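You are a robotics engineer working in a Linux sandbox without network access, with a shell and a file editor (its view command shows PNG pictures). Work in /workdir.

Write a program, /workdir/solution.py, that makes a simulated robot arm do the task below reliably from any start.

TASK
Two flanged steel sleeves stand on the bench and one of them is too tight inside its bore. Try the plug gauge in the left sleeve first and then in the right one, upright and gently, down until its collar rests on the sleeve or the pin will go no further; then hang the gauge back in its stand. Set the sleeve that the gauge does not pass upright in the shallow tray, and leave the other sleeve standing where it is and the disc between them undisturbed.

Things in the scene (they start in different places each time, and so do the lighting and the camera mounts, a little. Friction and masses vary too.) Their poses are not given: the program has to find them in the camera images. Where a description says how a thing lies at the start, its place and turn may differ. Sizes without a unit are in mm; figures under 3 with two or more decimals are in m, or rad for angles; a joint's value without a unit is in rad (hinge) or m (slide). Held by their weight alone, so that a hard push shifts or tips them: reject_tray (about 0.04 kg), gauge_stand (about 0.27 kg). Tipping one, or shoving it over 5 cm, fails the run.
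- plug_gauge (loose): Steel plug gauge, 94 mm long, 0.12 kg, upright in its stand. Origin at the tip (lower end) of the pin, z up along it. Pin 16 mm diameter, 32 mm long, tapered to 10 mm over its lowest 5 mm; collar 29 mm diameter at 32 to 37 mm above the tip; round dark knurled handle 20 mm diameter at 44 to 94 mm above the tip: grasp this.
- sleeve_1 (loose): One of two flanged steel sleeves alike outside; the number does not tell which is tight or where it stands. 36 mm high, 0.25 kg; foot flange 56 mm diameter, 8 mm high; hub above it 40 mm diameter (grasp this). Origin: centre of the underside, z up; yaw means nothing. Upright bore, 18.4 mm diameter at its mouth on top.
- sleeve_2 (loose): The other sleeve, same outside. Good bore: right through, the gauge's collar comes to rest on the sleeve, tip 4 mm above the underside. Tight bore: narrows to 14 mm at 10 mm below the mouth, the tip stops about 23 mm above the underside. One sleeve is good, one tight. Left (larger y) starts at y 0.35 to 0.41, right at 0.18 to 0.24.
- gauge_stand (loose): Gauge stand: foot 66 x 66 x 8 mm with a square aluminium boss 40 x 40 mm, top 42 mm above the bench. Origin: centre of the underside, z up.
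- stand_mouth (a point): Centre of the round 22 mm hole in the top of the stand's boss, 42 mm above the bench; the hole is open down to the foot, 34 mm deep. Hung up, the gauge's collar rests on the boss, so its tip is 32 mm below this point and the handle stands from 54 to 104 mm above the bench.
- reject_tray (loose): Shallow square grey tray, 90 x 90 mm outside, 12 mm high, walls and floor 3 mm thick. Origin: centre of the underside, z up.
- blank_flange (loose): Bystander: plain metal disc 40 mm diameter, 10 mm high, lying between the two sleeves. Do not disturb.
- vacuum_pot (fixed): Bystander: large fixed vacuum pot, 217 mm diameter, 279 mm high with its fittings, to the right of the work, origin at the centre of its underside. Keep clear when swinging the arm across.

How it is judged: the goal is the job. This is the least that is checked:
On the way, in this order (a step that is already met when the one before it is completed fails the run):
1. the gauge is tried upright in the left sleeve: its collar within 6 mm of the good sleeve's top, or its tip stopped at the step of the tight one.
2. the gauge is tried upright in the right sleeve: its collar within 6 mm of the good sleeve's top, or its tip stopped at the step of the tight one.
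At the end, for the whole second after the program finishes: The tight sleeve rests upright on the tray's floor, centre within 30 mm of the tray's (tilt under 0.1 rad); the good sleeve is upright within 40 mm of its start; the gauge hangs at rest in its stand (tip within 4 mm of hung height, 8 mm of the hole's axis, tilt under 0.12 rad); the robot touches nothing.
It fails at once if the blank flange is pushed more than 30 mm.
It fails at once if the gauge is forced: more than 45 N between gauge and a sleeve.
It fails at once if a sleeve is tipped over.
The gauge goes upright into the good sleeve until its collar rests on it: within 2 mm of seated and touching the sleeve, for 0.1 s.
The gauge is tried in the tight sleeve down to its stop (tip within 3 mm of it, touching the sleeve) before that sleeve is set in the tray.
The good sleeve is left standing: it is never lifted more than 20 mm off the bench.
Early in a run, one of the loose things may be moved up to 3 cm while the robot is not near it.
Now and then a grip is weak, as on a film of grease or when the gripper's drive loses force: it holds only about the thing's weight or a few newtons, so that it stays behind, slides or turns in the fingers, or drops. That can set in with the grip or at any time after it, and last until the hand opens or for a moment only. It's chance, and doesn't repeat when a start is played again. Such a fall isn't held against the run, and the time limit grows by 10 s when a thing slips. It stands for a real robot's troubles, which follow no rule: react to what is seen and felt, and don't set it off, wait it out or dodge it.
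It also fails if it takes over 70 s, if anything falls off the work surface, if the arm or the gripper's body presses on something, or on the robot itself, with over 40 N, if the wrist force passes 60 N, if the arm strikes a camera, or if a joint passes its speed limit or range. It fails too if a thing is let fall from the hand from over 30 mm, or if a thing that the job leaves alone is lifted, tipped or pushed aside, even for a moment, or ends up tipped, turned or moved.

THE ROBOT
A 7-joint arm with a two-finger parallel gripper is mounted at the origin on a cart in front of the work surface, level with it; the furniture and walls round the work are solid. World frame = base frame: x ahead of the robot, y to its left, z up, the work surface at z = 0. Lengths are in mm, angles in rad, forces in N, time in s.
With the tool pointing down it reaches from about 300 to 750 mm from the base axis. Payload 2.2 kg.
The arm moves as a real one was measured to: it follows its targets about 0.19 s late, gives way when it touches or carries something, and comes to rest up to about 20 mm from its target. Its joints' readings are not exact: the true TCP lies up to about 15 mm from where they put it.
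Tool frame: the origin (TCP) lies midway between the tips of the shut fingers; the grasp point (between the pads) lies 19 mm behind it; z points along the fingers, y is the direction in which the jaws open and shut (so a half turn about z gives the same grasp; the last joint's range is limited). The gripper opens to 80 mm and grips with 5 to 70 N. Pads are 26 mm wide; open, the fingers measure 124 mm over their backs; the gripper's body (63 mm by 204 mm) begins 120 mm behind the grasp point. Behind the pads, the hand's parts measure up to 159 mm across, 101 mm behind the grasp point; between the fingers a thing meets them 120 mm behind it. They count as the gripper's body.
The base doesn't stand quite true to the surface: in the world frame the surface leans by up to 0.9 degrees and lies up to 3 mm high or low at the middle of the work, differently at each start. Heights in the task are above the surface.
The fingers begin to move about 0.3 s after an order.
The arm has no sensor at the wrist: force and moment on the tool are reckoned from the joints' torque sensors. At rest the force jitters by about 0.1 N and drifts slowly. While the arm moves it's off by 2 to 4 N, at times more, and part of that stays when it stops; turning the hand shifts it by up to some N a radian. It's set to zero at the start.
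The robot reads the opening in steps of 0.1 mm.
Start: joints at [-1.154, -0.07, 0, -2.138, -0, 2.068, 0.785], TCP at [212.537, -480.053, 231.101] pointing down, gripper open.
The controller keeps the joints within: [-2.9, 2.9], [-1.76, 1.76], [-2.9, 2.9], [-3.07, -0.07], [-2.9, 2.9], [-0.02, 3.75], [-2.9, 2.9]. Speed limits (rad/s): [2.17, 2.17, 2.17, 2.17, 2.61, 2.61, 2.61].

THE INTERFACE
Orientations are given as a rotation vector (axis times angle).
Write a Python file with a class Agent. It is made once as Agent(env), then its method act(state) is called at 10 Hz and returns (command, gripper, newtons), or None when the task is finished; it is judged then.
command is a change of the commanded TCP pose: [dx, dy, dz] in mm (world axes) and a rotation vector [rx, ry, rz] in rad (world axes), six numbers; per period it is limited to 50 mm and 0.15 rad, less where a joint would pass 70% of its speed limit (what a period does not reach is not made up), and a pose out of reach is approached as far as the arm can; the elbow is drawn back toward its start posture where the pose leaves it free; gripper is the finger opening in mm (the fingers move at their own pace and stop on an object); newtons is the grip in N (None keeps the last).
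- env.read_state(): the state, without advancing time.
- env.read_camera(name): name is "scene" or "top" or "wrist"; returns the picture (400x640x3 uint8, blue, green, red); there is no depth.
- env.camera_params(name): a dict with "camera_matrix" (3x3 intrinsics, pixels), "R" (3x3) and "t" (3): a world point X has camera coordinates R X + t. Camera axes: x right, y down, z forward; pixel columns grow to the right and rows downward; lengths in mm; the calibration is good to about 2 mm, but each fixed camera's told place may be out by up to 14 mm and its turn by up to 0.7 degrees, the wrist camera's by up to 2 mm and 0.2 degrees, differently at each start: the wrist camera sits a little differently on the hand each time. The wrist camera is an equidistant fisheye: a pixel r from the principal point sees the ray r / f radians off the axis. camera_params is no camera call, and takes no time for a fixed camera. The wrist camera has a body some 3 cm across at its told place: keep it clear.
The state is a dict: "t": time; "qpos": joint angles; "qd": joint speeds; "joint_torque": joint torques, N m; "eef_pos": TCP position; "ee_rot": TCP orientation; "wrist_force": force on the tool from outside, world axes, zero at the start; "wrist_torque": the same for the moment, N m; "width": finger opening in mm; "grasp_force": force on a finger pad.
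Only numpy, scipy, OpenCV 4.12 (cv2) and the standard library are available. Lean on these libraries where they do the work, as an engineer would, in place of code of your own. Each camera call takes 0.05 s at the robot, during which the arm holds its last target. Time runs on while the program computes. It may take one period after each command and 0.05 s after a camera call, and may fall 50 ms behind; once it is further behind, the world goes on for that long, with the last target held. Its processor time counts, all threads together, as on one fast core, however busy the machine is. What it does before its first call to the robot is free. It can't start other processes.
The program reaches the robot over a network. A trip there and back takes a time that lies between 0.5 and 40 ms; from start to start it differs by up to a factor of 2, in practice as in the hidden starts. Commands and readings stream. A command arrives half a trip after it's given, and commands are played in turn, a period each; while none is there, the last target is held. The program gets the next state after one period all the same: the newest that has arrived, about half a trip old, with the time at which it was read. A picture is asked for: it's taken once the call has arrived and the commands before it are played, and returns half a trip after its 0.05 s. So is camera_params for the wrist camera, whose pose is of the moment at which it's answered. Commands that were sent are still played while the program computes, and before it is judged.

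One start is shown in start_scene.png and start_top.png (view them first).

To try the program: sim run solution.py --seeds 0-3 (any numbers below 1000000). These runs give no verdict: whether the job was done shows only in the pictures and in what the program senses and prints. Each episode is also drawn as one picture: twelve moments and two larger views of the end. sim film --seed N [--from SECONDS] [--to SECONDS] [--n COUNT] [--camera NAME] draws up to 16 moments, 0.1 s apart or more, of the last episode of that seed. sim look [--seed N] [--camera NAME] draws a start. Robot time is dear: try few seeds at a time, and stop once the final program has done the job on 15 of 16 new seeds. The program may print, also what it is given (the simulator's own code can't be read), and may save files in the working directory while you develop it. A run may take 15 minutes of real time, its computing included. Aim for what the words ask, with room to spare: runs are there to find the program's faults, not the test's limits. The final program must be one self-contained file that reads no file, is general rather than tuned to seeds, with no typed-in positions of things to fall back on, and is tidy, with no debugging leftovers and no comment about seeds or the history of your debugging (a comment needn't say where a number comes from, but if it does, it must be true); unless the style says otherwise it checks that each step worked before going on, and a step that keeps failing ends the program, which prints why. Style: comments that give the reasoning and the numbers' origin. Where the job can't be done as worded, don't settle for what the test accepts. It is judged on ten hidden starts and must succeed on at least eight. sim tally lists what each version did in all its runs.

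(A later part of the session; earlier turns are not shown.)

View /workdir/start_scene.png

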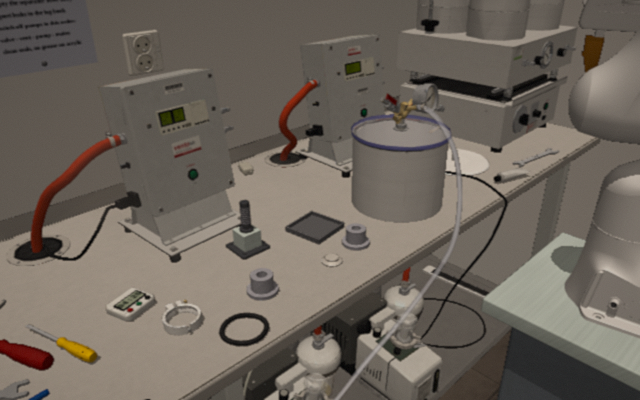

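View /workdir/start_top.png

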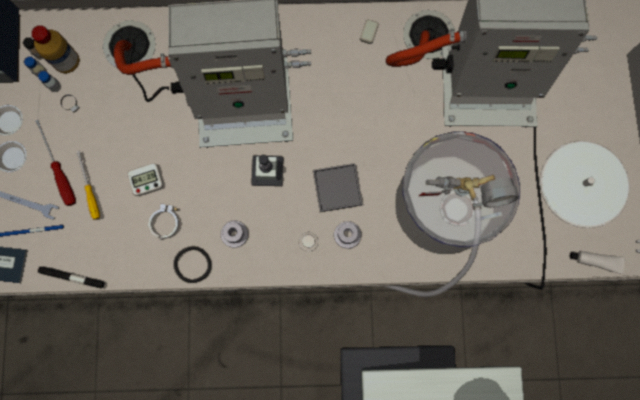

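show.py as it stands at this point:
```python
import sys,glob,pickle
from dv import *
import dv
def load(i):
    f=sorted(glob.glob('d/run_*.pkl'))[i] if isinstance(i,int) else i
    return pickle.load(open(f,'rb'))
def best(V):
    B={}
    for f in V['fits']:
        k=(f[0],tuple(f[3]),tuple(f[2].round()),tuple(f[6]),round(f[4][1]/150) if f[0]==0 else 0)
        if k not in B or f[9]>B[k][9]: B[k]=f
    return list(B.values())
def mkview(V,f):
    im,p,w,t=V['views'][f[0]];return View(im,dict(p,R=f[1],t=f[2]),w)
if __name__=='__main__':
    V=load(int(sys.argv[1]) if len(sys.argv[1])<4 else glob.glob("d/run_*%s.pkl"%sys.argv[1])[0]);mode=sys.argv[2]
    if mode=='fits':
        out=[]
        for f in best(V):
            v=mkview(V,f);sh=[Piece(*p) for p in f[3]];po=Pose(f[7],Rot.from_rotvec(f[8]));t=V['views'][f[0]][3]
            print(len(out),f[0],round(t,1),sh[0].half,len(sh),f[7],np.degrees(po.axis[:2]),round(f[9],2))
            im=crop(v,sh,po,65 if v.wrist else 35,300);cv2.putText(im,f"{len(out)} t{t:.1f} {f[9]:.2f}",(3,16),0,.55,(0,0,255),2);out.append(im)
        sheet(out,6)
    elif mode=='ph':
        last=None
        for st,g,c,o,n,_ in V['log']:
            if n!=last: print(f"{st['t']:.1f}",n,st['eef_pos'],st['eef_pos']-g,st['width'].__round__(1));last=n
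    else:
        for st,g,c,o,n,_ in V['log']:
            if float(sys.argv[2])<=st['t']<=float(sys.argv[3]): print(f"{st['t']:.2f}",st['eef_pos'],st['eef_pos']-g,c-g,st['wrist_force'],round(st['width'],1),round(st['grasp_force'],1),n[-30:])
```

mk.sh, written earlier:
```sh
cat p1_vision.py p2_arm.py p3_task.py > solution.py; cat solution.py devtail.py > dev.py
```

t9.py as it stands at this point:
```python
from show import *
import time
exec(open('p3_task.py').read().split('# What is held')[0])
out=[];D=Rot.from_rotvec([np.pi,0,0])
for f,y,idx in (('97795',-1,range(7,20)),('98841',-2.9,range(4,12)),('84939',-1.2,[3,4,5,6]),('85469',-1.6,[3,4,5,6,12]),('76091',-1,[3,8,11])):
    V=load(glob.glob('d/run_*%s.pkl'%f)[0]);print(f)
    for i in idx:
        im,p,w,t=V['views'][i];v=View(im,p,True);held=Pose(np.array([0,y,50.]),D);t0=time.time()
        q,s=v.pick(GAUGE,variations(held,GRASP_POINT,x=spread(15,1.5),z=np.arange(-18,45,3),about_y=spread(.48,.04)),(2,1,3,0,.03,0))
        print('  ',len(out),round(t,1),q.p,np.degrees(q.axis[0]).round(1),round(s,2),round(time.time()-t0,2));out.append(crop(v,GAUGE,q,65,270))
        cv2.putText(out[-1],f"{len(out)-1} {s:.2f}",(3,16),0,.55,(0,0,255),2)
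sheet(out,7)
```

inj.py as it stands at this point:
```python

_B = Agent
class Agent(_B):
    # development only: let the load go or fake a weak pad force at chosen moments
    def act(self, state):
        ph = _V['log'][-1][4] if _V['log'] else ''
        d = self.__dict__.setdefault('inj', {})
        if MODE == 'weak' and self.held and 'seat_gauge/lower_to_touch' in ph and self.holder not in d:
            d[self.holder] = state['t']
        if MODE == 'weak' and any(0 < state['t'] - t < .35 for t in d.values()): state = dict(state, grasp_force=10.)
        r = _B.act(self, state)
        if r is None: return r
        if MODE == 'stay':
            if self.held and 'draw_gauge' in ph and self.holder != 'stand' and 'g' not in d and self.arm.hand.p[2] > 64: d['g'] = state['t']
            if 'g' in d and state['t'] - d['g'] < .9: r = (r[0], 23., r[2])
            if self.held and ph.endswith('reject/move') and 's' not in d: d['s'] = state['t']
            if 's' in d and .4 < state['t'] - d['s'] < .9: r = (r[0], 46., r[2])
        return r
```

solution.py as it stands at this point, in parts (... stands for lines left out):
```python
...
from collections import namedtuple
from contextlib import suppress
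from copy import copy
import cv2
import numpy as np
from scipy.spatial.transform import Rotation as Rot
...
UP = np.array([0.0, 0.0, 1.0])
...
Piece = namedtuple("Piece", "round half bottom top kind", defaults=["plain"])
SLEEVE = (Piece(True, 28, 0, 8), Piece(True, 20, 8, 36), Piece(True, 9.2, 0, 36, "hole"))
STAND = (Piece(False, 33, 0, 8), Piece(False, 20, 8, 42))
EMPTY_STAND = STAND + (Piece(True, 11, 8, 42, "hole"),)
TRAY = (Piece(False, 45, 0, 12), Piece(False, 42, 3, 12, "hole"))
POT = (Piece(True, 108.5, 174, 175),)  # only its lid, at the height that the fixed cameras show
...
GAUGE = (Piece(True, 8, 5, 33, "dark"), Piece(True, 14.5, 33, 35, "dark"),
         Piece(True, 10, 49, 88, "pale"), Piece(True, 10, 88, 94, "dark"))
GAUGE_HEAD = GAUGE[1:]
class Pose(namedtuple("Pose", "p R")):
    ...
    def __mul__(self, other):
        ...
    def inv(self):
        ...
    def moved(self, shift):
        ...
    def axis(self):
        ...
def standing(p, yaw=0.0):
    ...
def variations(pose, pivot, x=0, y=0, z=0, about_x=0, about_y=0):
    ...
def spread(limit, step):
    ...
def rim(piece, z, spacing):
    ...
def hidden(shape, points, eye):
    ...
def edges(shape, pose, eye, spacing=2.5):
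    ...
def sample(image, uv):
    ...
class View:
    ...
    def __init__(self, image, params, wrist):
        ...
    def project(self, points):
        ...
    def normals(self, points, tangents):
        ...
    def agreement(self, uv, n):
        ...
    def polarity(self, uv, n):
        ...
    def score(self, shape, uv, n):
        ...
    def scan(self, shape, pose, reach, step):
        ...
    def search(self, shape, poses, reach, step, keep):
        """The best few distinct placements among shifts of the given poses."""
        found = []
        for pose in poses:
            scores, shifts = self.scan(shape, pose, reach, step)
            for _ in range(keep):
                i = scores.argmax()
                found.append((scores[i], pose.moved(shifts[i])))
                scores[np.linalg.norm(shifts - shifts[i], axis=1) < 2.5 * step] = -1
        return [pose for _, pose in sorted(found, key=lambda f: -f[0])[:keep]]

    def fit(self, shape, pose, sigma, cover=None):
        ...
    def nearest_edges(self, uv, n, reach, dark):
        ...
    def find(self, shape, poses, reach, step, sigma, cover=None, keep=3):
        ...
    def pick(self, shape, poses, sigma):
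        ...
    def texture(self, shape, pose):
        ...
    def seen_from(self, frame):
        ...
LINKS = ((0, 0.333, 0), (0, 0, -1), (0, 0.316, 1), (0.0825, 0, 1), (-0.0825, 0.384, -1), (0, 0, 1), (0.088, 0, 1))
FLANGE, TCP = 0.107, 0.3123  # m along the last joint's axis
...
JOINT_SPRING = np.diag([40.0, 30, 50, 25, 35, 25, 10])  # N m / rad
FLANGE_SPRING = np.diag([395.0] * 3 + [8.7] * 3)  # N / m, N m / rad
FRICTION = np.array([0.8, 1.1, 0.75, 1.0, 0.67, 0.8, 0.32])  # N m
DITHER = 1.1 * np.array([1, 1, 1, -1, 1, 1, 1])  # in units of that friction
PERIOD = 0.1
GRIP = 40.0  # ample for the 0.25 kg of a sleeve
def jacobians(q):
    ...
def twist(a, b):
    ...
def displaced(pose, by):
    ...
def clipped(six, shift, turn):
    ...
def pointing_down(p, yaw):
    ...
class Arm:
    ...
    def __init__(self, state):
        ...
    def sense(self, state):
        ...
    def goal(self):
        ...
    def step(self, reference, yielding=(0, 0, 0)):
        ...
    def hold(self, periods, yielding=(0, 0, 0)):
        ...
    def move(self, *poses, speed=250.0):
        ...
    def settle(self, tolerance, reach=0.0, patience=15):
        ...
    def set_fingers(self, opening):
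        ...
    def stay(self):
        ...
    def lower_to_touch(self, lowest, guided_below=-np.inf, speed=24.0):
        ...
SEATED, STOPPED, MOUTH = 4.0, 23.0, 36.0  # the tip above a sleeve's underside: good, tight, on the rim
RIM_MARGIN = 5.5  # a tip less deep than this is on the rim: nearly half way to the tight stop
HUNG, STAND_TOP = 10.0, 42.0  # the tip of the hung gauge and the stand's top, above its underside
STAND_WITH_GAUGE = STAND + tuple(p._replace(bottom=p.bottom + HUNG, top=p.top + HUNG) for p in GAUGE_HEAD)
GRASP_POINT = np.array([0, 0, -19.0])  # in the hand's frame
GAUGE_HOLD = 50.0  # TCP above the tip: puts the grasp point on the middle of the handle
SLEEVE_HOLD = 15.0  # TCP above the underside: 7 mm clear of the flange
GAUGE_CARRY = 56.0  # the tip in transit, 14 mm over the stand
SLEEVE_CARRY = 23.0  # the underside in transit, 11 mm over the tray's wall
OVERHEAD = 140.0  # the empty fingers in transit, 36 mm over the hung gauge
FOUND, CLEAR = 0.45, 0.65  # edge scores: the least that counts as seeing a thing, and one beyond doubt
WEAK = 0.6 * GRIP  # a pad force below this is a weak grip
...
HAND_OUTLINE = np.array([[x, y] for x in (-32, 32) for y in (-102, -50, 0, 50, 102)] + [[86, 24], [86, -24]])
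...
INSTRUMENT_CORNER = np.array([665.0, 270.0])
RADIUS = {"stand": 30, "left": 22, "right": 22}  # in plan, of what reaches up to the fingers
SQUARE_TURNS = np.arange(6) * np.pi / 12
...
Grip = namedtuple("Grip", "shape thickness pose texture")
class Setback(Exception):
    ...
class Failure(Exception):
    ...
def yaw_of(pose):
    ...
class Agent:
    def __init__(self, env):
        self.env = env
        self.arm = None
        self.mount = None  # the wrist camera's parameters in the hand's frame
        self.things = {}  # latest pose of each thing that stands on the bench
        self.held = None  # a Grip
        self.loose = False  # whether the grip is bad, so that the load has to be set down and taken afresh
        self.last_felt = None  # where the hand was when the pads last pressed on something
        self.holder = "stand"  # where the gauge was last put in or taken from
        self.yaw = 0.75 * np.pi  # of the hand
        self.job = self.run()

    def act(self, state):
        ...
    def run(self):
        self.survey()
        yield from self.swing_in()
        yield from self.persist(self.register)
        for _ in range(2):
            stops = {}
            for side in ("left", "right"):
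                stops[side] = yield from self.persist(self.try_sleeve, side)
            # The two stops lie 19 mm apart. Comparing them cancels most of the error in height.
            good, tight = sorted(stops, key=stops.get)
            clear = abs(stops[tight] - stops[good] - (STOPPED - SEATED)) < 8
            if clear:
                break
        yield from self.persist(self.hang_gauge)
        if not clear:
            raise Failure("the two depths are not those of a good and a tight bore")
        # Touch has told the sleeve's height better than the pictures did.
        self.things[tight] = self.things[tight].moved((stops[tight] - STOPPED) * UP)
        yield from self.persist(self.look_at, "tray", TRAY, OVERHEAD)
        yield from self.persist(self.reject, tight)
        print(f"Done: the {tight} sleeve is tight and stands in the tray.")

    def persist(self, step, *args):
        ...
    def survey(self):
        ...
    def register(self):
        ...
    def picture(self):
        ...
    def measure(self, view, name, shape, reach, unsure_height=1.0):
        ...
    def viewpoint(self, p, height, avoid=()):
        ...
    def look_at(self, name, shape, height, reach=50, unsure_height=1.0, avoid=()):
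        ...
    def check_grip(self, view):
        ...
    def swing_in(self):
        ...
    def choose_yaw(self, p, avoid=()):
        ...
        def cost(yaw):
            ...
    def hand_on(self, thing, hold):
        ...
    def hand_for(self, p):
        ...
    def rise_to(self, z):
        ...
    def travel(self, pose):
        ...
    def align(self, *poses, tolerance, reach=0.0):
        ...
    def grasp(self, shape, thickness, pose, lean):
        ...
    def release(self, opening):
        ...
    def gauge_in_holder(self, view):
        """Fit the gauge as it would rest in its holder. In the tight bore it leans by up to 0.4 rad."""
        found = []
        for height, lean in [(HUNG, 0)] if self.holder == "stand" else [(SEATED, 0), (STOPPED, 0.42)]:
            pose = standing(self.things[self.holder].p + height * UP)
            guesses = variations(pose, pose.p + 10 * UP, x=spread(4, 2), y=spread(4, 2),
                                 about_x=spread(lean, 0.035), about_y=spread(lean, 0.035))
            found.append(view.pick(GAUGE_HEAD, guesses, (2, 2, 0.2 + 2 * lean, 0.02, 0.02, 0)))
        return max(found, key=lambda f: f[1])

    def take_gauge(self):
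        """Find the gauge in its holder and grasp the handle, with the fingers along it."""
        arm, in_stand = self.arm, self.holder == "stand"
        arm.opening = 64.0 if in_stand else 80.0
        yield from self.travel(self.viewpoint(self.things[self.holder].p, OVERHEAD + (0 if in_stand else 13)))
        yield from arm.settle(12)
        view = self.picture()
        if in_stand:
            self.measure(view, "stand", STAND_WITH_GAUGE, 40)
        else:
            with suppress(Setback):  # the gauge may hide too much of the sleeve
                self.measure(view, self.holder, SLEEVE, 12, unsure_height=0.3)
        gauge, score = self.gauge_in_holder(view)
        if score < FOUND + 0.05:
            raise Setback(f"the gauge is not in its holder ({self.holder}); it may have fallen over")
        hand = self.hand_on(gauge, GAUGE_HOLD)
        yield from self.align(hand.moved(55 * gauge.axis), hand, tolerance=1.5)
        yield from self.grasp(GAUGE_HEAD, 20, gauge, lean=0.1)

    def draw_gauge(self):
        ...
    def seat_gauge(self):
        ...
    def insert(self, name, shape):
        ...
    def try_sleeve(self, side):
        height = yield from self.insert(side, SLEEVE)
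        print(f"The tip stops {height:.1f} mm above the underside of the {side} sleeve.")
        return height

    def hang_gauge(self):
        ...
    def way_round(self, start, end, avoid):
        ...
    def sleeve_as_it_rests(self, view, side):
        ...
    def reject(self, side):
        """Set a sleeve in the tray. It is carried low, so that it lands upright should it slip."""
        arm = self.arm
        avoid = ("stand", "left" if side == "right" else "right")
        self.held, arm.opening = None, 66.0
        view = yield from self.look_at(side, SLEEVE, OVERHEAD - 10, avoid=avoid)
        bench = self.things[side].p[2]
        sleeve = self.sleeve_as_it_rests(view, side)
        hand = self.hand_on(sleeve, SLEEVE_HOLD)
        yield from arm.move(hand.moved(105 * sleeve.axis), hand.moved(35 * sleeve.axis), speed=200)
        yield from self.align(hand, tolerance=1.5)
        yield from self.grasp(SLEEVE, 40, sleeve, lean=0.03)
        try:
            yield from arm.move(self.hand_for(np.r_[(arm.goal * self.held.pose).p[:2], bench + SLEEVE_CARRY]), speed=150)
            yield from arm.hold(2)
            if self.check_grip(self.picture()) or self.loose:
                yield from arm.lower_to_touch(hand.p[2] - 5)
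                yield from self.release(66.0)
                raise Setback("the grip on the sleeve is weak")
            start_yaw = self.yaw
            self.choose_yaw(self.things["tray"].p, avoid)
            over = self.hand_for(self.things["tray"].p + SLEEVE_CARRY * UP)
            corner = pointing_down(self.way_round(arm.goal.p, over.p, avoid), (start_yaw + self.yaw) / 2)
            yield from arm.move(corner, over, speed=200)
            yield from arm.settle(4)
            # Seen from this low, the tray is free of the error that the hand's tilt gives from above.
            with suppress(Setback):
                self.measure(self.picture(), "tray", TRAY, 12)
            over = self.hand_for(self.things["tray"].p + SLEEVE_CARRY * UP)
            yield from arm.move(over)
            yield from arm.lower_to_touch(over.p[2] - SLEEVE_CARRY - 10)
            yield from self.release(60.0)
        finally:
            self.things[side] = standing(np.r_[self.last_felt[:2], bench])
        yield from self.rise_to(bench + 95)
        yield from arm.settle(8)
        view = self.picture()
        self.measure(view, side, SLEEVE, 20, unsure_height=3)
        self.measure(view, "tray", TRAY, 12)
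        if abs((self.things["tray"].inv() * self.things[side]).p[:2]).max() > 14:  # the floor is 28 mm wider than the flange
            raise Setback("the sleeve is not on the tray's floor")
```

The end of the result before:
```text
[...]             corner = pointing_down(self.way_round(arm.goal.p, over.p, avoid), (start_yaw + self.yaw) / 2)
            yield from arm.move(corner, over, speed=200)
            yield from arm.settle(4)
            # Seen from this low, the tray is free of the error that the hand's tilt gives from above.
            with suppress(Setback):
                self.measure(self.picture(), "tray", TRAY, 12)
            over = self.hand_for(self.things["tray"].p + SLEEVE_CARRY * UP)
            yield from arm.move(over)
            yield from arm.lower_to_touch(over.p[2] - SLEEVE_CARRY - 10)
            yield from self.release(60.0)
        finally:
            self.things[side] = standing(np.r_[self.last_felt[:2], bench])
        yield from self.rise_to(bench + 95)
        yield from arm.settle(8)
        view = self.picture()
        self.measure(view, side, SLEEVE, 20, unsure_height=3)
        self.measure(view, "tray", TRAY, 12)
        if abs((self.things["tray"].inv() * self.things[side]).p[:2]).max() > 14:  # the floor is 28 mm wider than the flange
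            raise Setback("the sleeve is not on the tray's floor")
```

```bash
cd /workdir; ls -t d | head -3; python3 show.py -2 fits | tail -22; python3 show.py -2 ph | tail -50| cut -c1-120 | sed 's/persist.//' | head -32; cp m.png m2.png; python3 show.py -1 fits | sed -n 14,26p
```

View /workdir/pics/film_28_10.png

View /workdir/m.png

```text
run_17992216294.pkl
run_17992214460.pkl
run_17992212147.pkl
27 16 35.9 28 3 [ 2.2 -3.3 15.4] [-0.5  0. ] 0.91
28 17 36.7 28 3 [ 2.2 -3.3 15. ] [-0.5  0. ] 0.91
29 18 40.4 28 3 [512.6 175.3   0.5] [0. 0.] 0.68
30 19 44.2 28 3 [503.  177.8   1.3] [0. 0.] 0.78
31 19 44.2 28 3 [503.  177.8   1.3] [0. 0.] 0.78
32 20 47.3 28 3 [ 2.4 -3.  14.8] [-1.1  0. ] 0.92
33 21 48.0 28 3 [ 2.4 -3.  15.1] [-1.1  0. ] 0.92
34 22 49.1 45 2 [547.3 180.   -0.3] [0. 0.] 0.04
35 23 52.5 28 3 [539.8 190.    1.9] [0. 0.] 0.55
36 23 52.5 45 2 [525.8 182.3  -0.3] [0. 0.] 0.09
37 24 54.1 28 3 [534.7 198.5   1.5] [0. 0.] 0.54
38 24 54.1 28 3 [534.7 198.5   1.5] [0. 0.] 0.54
39 24 54.1 28 3 [541.1 188.9  10.6] [-9.2 16.7] 0.78
40 25 57.7 28 3 [ 3.  -3.3 15.3] [-0.6 -0. ] 0.9
41 26 59.2 28 3 [ 3.  -3.3 15.1] [-0.6 -0. ] 0.88
42 27 59.8 45 2 [548.1 179.   -0.4] [0. 0.] 0.09
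43 28 63.1 28 3 [540.8 188.8   2.1] [0. 0.] 0.55
44 28 63.1 45 2 [525.6 182.2  -0.4] [0. 0.] 0.09
45 29 64.7 28 3 [535.  196.8   1.7] [0. 0.] 0.55
46 29 64.7 28 3 [535.  196.8   1.7] [0. 0.] 0.55
47 29 64.7 28 3 [542.3 187.7  10.6] [-10.6  15.7] 0.79
48 30 68.6 28 3 [ 4.4 -3.3 14.6] [-0.4  0. ] 0.87
34.7 reject/align/settle/hold [411.7 321.4  25.7] [-1.4 -1.2 10.1] 66.0
35.2 reject/grasp/set_fingers/hold [413.1 323.7  16.1] [0.1 1.1 0.5] 66.0
36.0 reject/move [413.3 323.6  16.1] [ 0.3  1.  -2. ] 37.8
36.6 reject/hold [411.1 321.9  24.4] [ -1.8  -0.7 -14.6] 37.8
36.8 reject/move [414.5 323.5  37.5] [-0.3  2.8 -1.6] 37.8
38.2 reject/settle/hold [528.1 201.7  40. ] [-8.9  6.5  1.8] 40.6
38.5 reject/look_at/travel/rise_to/move [536.7 195.2  39.7] [ 0.   0.  -2.1] 11.2
39.6 reject/look_at/travel/move [536.2 196.4 124.3] [-3.2 -0.4 -6.3] 65.8
40.1 reject/look_at/settle/hold [548.4 205.  133. ] [-14.1  -5.1   2.4] 66.0
40.5 reject/look_at/travel/move [562.6 210.4 129.3] [ 0.2  0.4 -1.3] 66.0
44.0 reject/look_at/settle/hold [502.8 146.8 131.4] [ 0.4 -0.3  0.9] 66.0
44.3 reject/move [502.3 147.1 131.3] [-0.1 -2.7  1.6] 66.0
45.4 reject/align/move [503.1 176.8  60.9] [ 0.  -1.  11.5] 66.0
46.1 reject/align/settle/hold [501.7 177.1  24.9] [-1.4 -0.7  8.5] 66.0
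46.6 reject/grasp/set_fingers/hold [503.3 177.8  16.2] [ 0.3 -0.  -0.2] 66.0
47.4 reject/move [503.5 177.6  16.2] [ 0.5 -0.3 -2.5] 37.0
47.9 reject/hold [502.6 175.6  24.8] [ -0.5  -2.5 -14.3] 37.0
48.1 reject/move [505.4 178.3  37.2] [-0.4 -0.6 -2. ] 37.0
48.8 reject/settle/hold [524.9 183.8  39.5] [-14.   -4.4   2. ] 37.0
49.2 reject/move [537.8 188.2  34.5] [-1.1 -0.  -3. ] 37.0
49.4 reject/lower_to_touch [538.5 188.4  34.9] [-0.4  0.2 -0.1] 37.0
50.1 reject/lower_to_touch/hold [539.  188.5  28. ] [0.1 0.3 9. ] 37.0
50.5 reject/release/set_fingers/hold [538.9 188.5  28. ] [0. 0. 0.] 37.0
51.2 reject/rise_to/move [539.9 189.8  28.9] [ 1.   1.3 -1. ] 60.0
52.2 reject/settle/hold [540.  189.4  91.3] [ 1.1  0.8 -5.1] 60.0
52.5 reject/look_at/travel/rise_to/move [540.1 189.   97.8] [ 1.2  0.5 -1.2] 60.0
53.3 reject/look_at/travel/move [540.5 188.9 121.7] [  2.6   3.1 -10.2] 65.9
53.8 reject/look_at/settle/hold [535.3 170.3 130.4] [ 5.7  8.5 -1.5] 66.0
54.2 reject/move [531.4 161.4 133.4] [ 2.  -2.   1.7] 66.0
55.8 reject/align/move [533.  204.2  66.3] [-0.4  1.3 10.3] 66.0
56.5 reject/align/settle/hold [537.2 193.7  33.2] [-1.5  0.4  8.4] 66.0
57.0 reject/grasp/set_fingers/hold [538.  194.6  24.5] [-0.7  1.3 -0.2] 66.0
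13 5 10.8 28 3 [459.5 392.8   2.1] [0. 0.] 0.78
14 6 13.5 14.5 3 [ 0.5 -1.2 47.9] [ 1.8 -0. ] 0.87
15 7 16.6 28 3 [470.3 390.8   2.1] [0. 0.] 0.54
16 7 16.6 14.5 3 [463.  391.2   6.1] [ 0.5 -0.4] 0.88
17 7 16.6 14.5 3 [462.  390.8  24.9] [-0.6  0.3] 0.88
18 8 19.5 14.5 3 [-1.  -3.3 49.7] [-0.5 -0. ] 0.55
19 9 22.7 28 3 [460.8 387.8   2.1] [0. 0.] 0.57
20 9 22.7 14.5 3 [463.9 383.8   6.1] [-0.2  0. ] 0.43
21 9 22.7 14.5 3 [460.2 389.7  25.2] [  4.5 -10.7] 0.9
22 10 25.8 14.5 3 [ 1.9 -1.  49. ] [1.1 0. ] 0.87
23 11 27.0 14.5 3 [ 1.9 -1.  48.2] [1.1 0. ] 0.78
24 12 28.4 14.5 3 [ 1.9 -1.  48.9] [1.1 0. ] 0.87
25 12 28.4 28 3 [491.5 265.6   1.7] [0. 0.] 0.77
```

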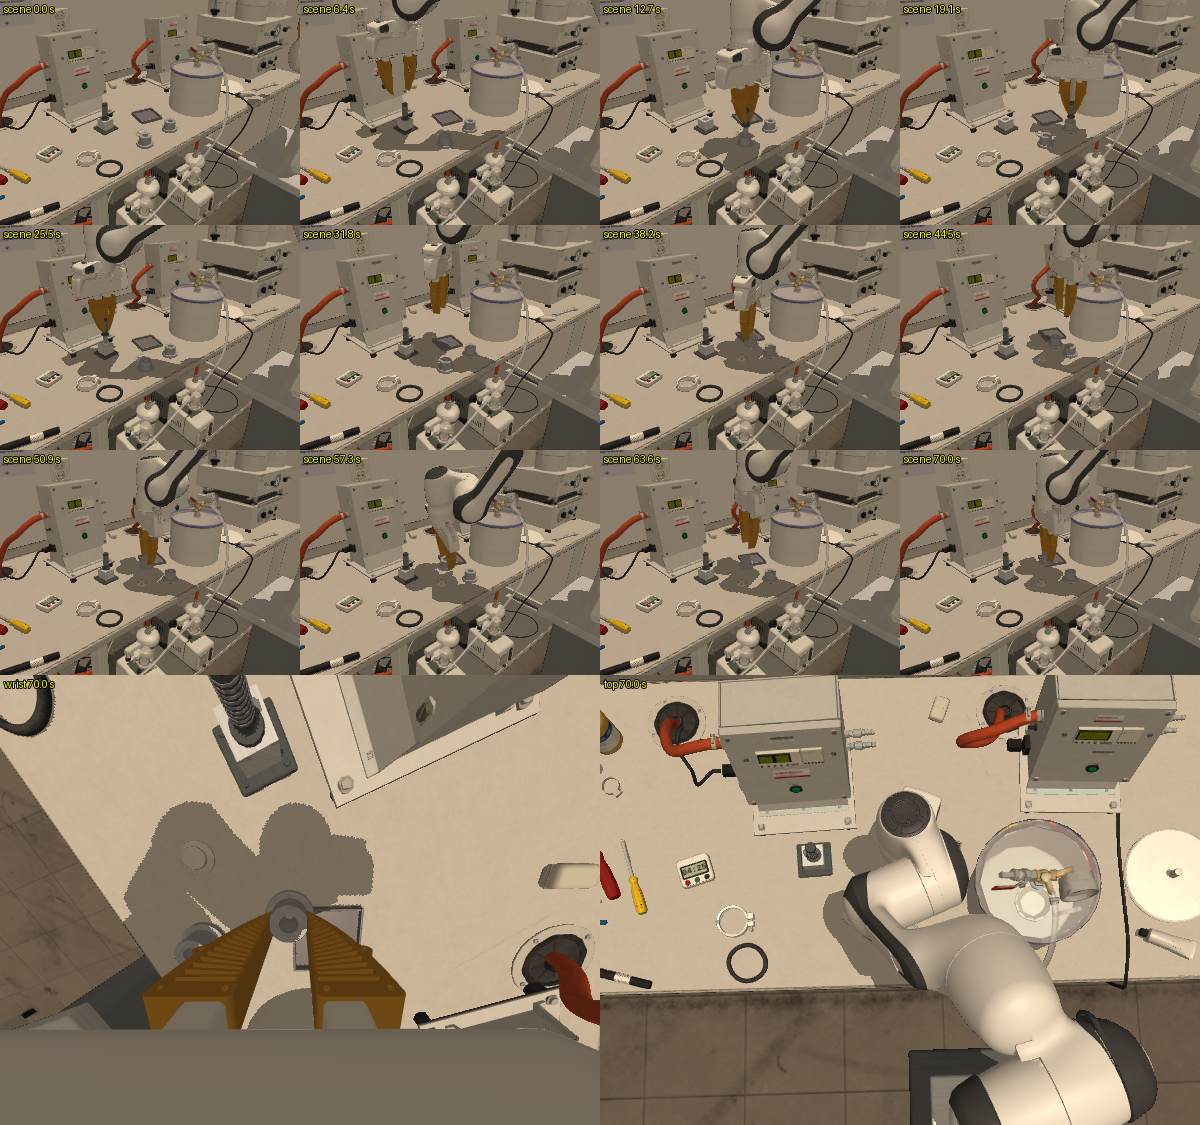

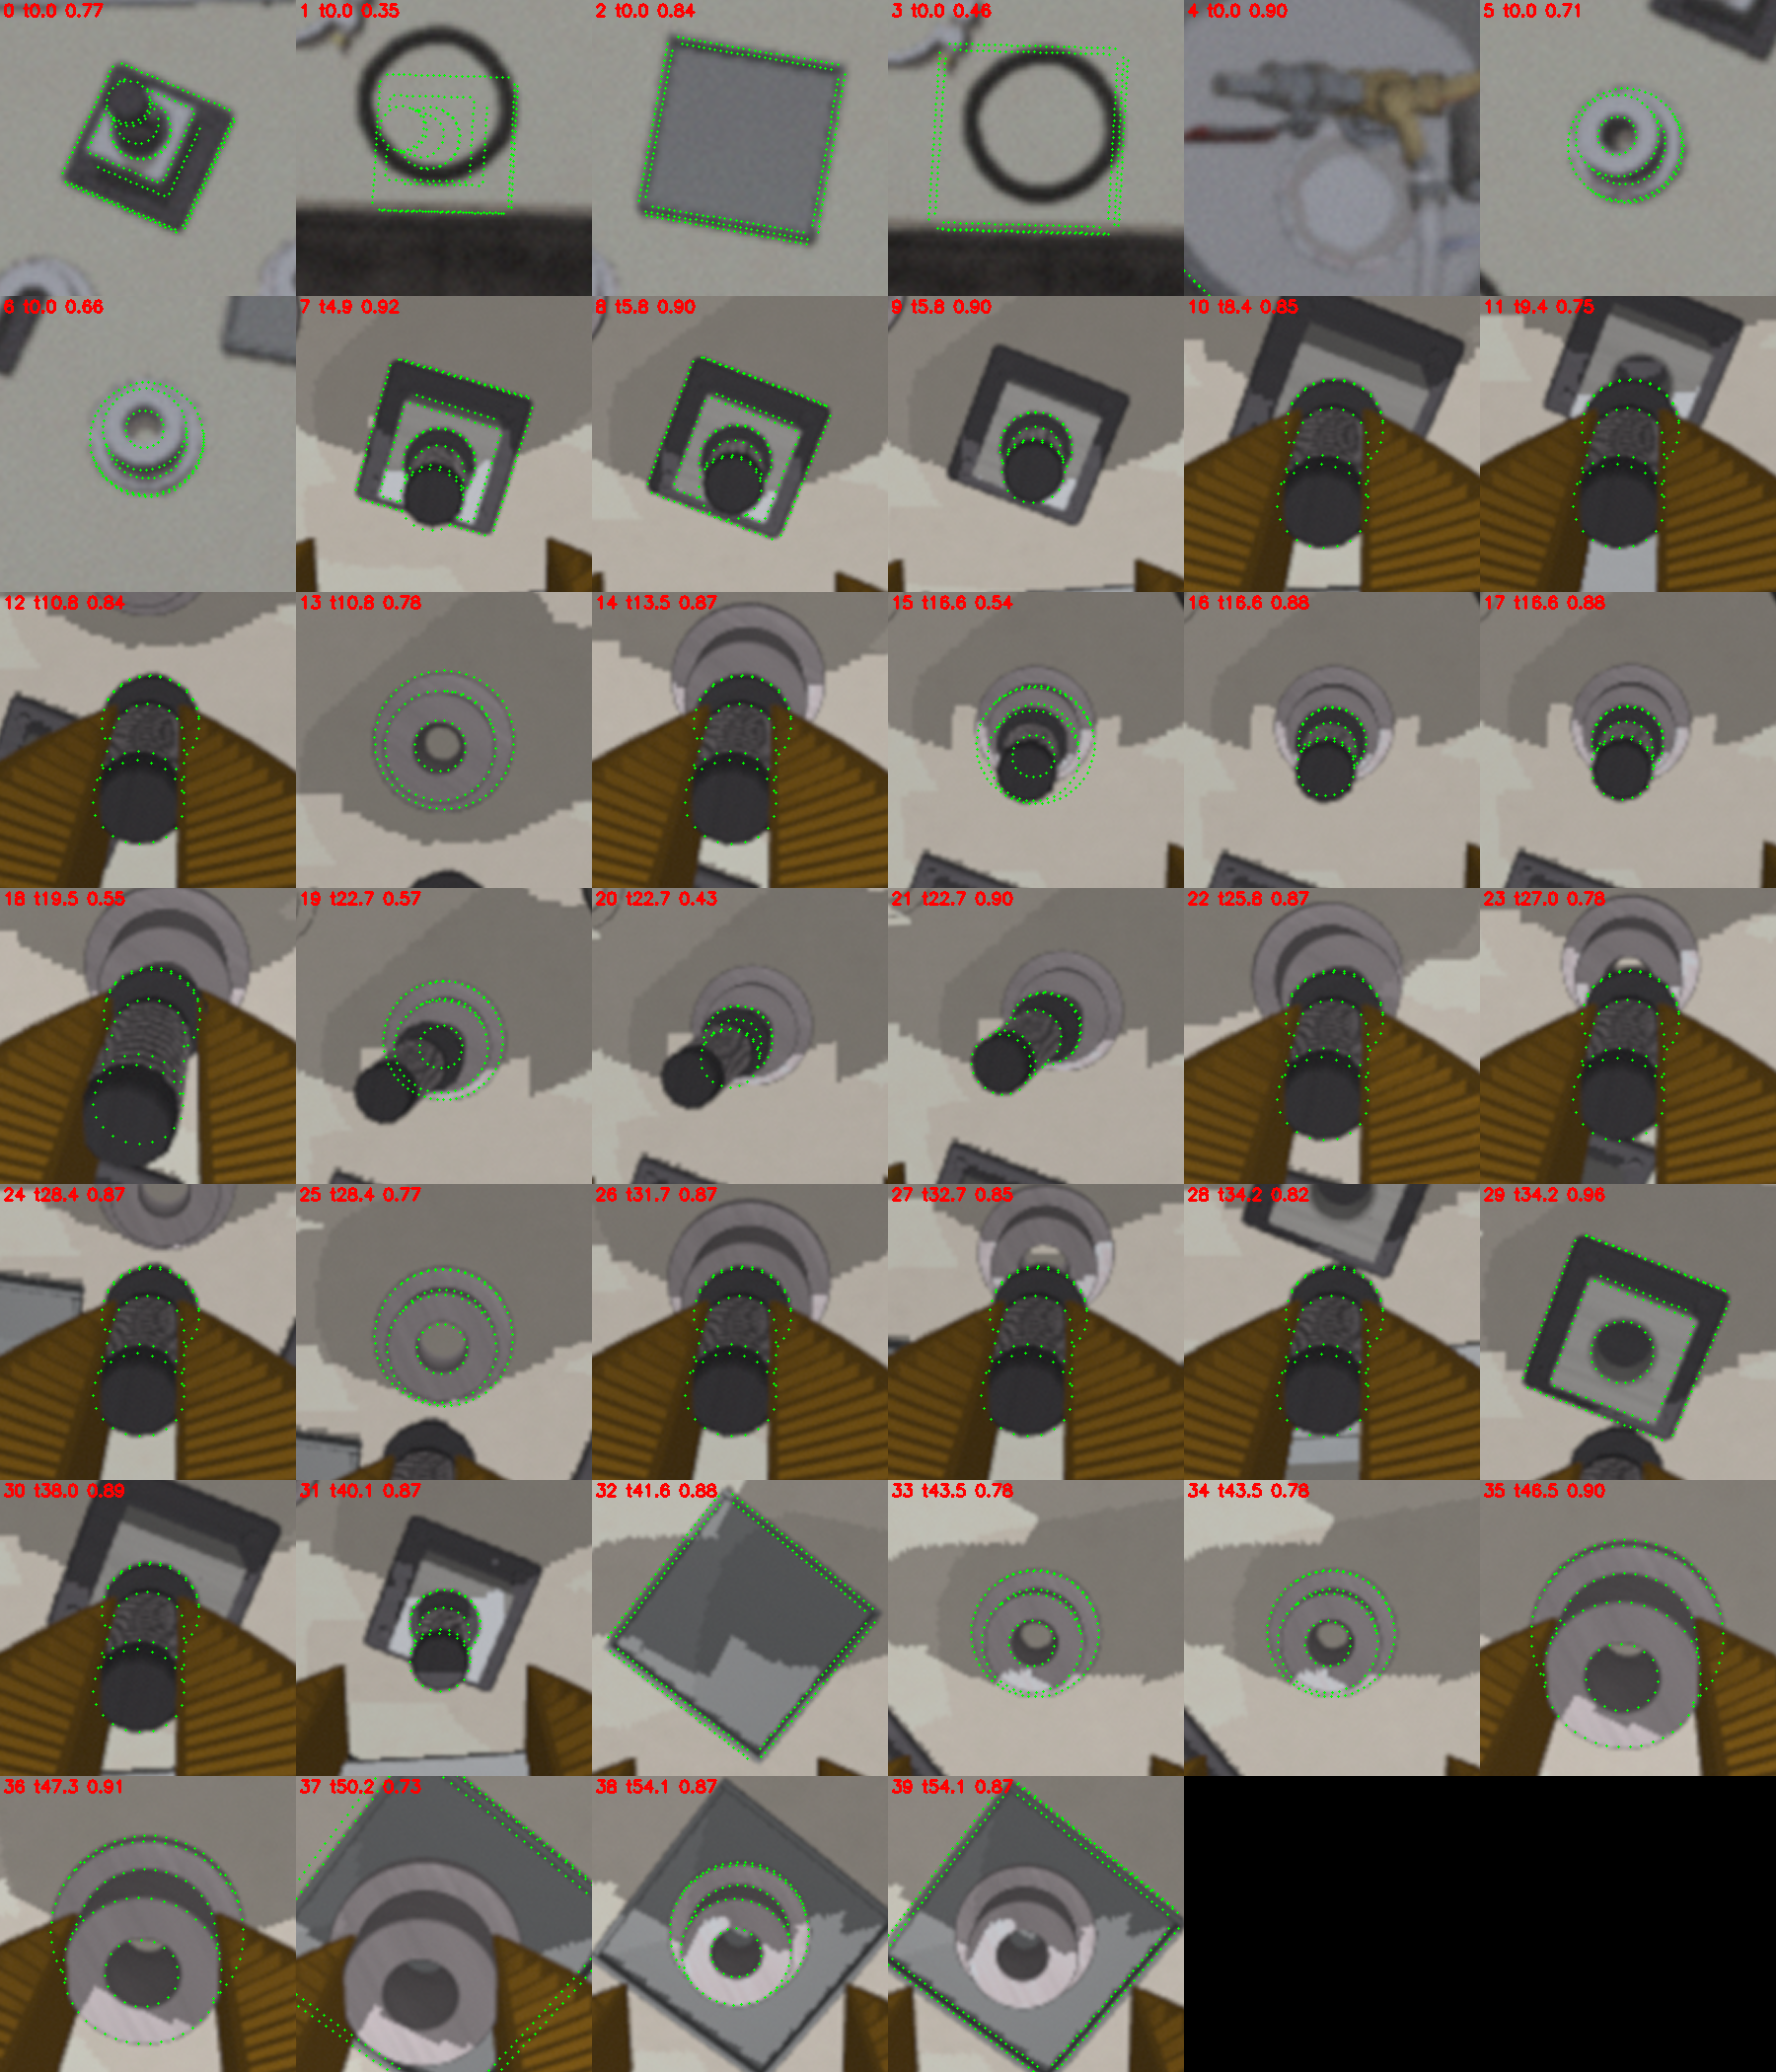

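```bash
cd /workdir; python3 - <<'E'
s=open('p3_task.py').read()
def rep(a,b):
    global s
    assert s.count(a)==1,(a,s.count(a));s=s.replace(a,b)
def between(a,b,c):
    global s
    i=s.index(a);j=s.index(b,i);s=s[:i]+c+s[j:]
rep('''        yield from self.persist(self.look_at, "tray", TRAY, OVERHEAD)\n''',"")
rep('''        view = yield from self.look_at(side, SLEEVE, OVERHEAD - 10, avoid=avoid)''','''        # At every attempt, since a falling sleeve can knock the light tray aside.
        yield from self.look_at("tray", TRAY, OVERHEAD, reach=65, avoid=avoid)
        view = yield from self.look_at(side, SLEEVE, OVERHEAD - 10, avoid=avoid)''')
rep("arm.move(corner, over, speed=200)","arm.move(corner, over, speed=120)")
rep("It is carried low, so that it lands upright should it slip.","It is carried low and slowly, so that it lands upright should it slip.")
between("        found = []\n        for height, lean","    def take_gauge",'''        found = []
        for height in self.rests[self.holder]:
            lean = 0.42 if self.holder != "stand" and height > (SEATED + STOPPED) / 2 else 0
            pose = standing(self.things[self.holder].p + height * UP)
            guesses = variations(pose, pose.p + 10 * UP, x=spread(6, 2), y=spread(6, 2),
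                                 about_x=spread(lean, 0.04), about_y=spread(lean, 0.04))
            found.append(view.pick(GAUGE_HEAD, guesses, (2, 2, 0.2 + lean, 0.02, 0.02, 0)))
        return max(found, key=lambda f: f[1])

''')
between("        else:\n            with suppress(Setback):  # the gauge","        gauge, score = self.gauge_in_holder","")
rep('''        self.yaw = 0.75''','''        self.rests = {"stand": [HUNG], "left": [SEATED, STOPPED], "right": [SEATED, STOPPED]}  # its tip's heights there
        self.yaw = 0.75''')
rep('''        height = yield from self.insert(side, SLEEVE)
''','''        height = yield from self.insert(side, SLEEVE)
        self.rests[side] = [height]
''')
rep('''        if abs((self.things["tray"].inv() * self.things[side]).p[:2]).max() > 14:  # the floor is 28 mm wider than the flange
''','''        off_centre = (self.things["tray"].inv() * self.things[side]).p[:2]
        if abs(off_centre).max() > 14:  # the floor is 28 mm wider than the flange
''')
open('p3_task.py','w').write(s)
E
sh mk.sh; (cat dev.py; echo "MODE='stay'"; sed "s/if self.held and 'draw_gauge'/if 0 and 'draw_gauge'/; s/ph.endswith('reject\/move') and/ph.endswith('reject\/move') and self.arm.hand.p[2]>36 and/" inj.py) > dev_stay.py; (cat dev.py; echo "MODE='weak'"; sed "s/self.holder not in d/not d/" inj.py) > dev_weak.py; sim run dev_stay.py --seeds 10;  sim run dev_weak.py --seeds 6; awk 'length>120' solution.py
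```

```text
seed 10: ran (53.65 s, 0.71 s of it while the program computed)
  peaks (forces smoothed over 0.04 s; joint_speed as a share of its limit): {'wrist_N': 5.49, 'joint_speed': 0.59}
  printed:
    The tip stops 23.1 mm above the underside of the left sleeve.
    The tip stops 4.3 mm above the underside of the right sleeve.
      low pad force 37.8 0.0 43.1 ['reject', 'move']
      low pad force 37.9 0.0 45.7 ['reject', 'move']
      low pad force 38.0 0.0 45.9 ['reject', 'move']
      low pad force 38.1 0.4 46.1 ['reject', 'move']
      low pad force 38.2 0.0 46.1 ['reject', 'move']
    38.6 s, reject: the load has left the fingers
    Done: the left sleeve is tight and stands in the tray.
    /workdir/d/run_17992218230.pkl
seed 10 drawn, picture: /workdir/pics/film_30_10.png
1 run
seed 6: ran (51.38 s, 1.21 s of it while the program computed)
  peaks (forces smoothed over 0.04 s; joint_speed as a share of its limit): {'wrist_N': 5.9, 'joint_speed': 0.57}
  printed:
      low pad force 12.7 10.0 17.0 ['seat_gauge', 'lower_to_touch']
      low pad force 12.8 10.0 17.0 ['seat_gauge', 'lower_to_touch']
      low pad force 12.9 10.0 17.0 ['seat_gauge', 'lower_to_touch']
    The tip stops 24.2 mm above the underside of the left sleeve.
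    The tip stops 6.9 mm above the underside of the right sleeve.
    Done: the left sleeve is tight and stands in the tray.
    /workdir/d/run_17992220123.pkl
seed 6 drawn, picture: /workdir/pics/film_31_6.png
1 run
        strength = (along / (abs(t[..., 0] + t[..., 1]) + sample(self.faint, uv[:, None]) + 1e-6))[:, 1:-1].clip(0, 1) ** 2
            if np.linalg.norm(off * (1, 1, 0.5)) < tolerance and np.linalg.norm(self.hand.p - before) < min(tolerance, 1.5):
            body = np.array([xy + HAND_OUTLINE @ [[np.cos(a), np.sin(a)], [-np.sin(a), np.cos(a)]] for xy, a in stations])
            yield from arm.move(self.hand_for(np.r_[(arm.goal * self.held.pose).p[:2], bench + SLEEVE_CARRY]), speed=150)
```

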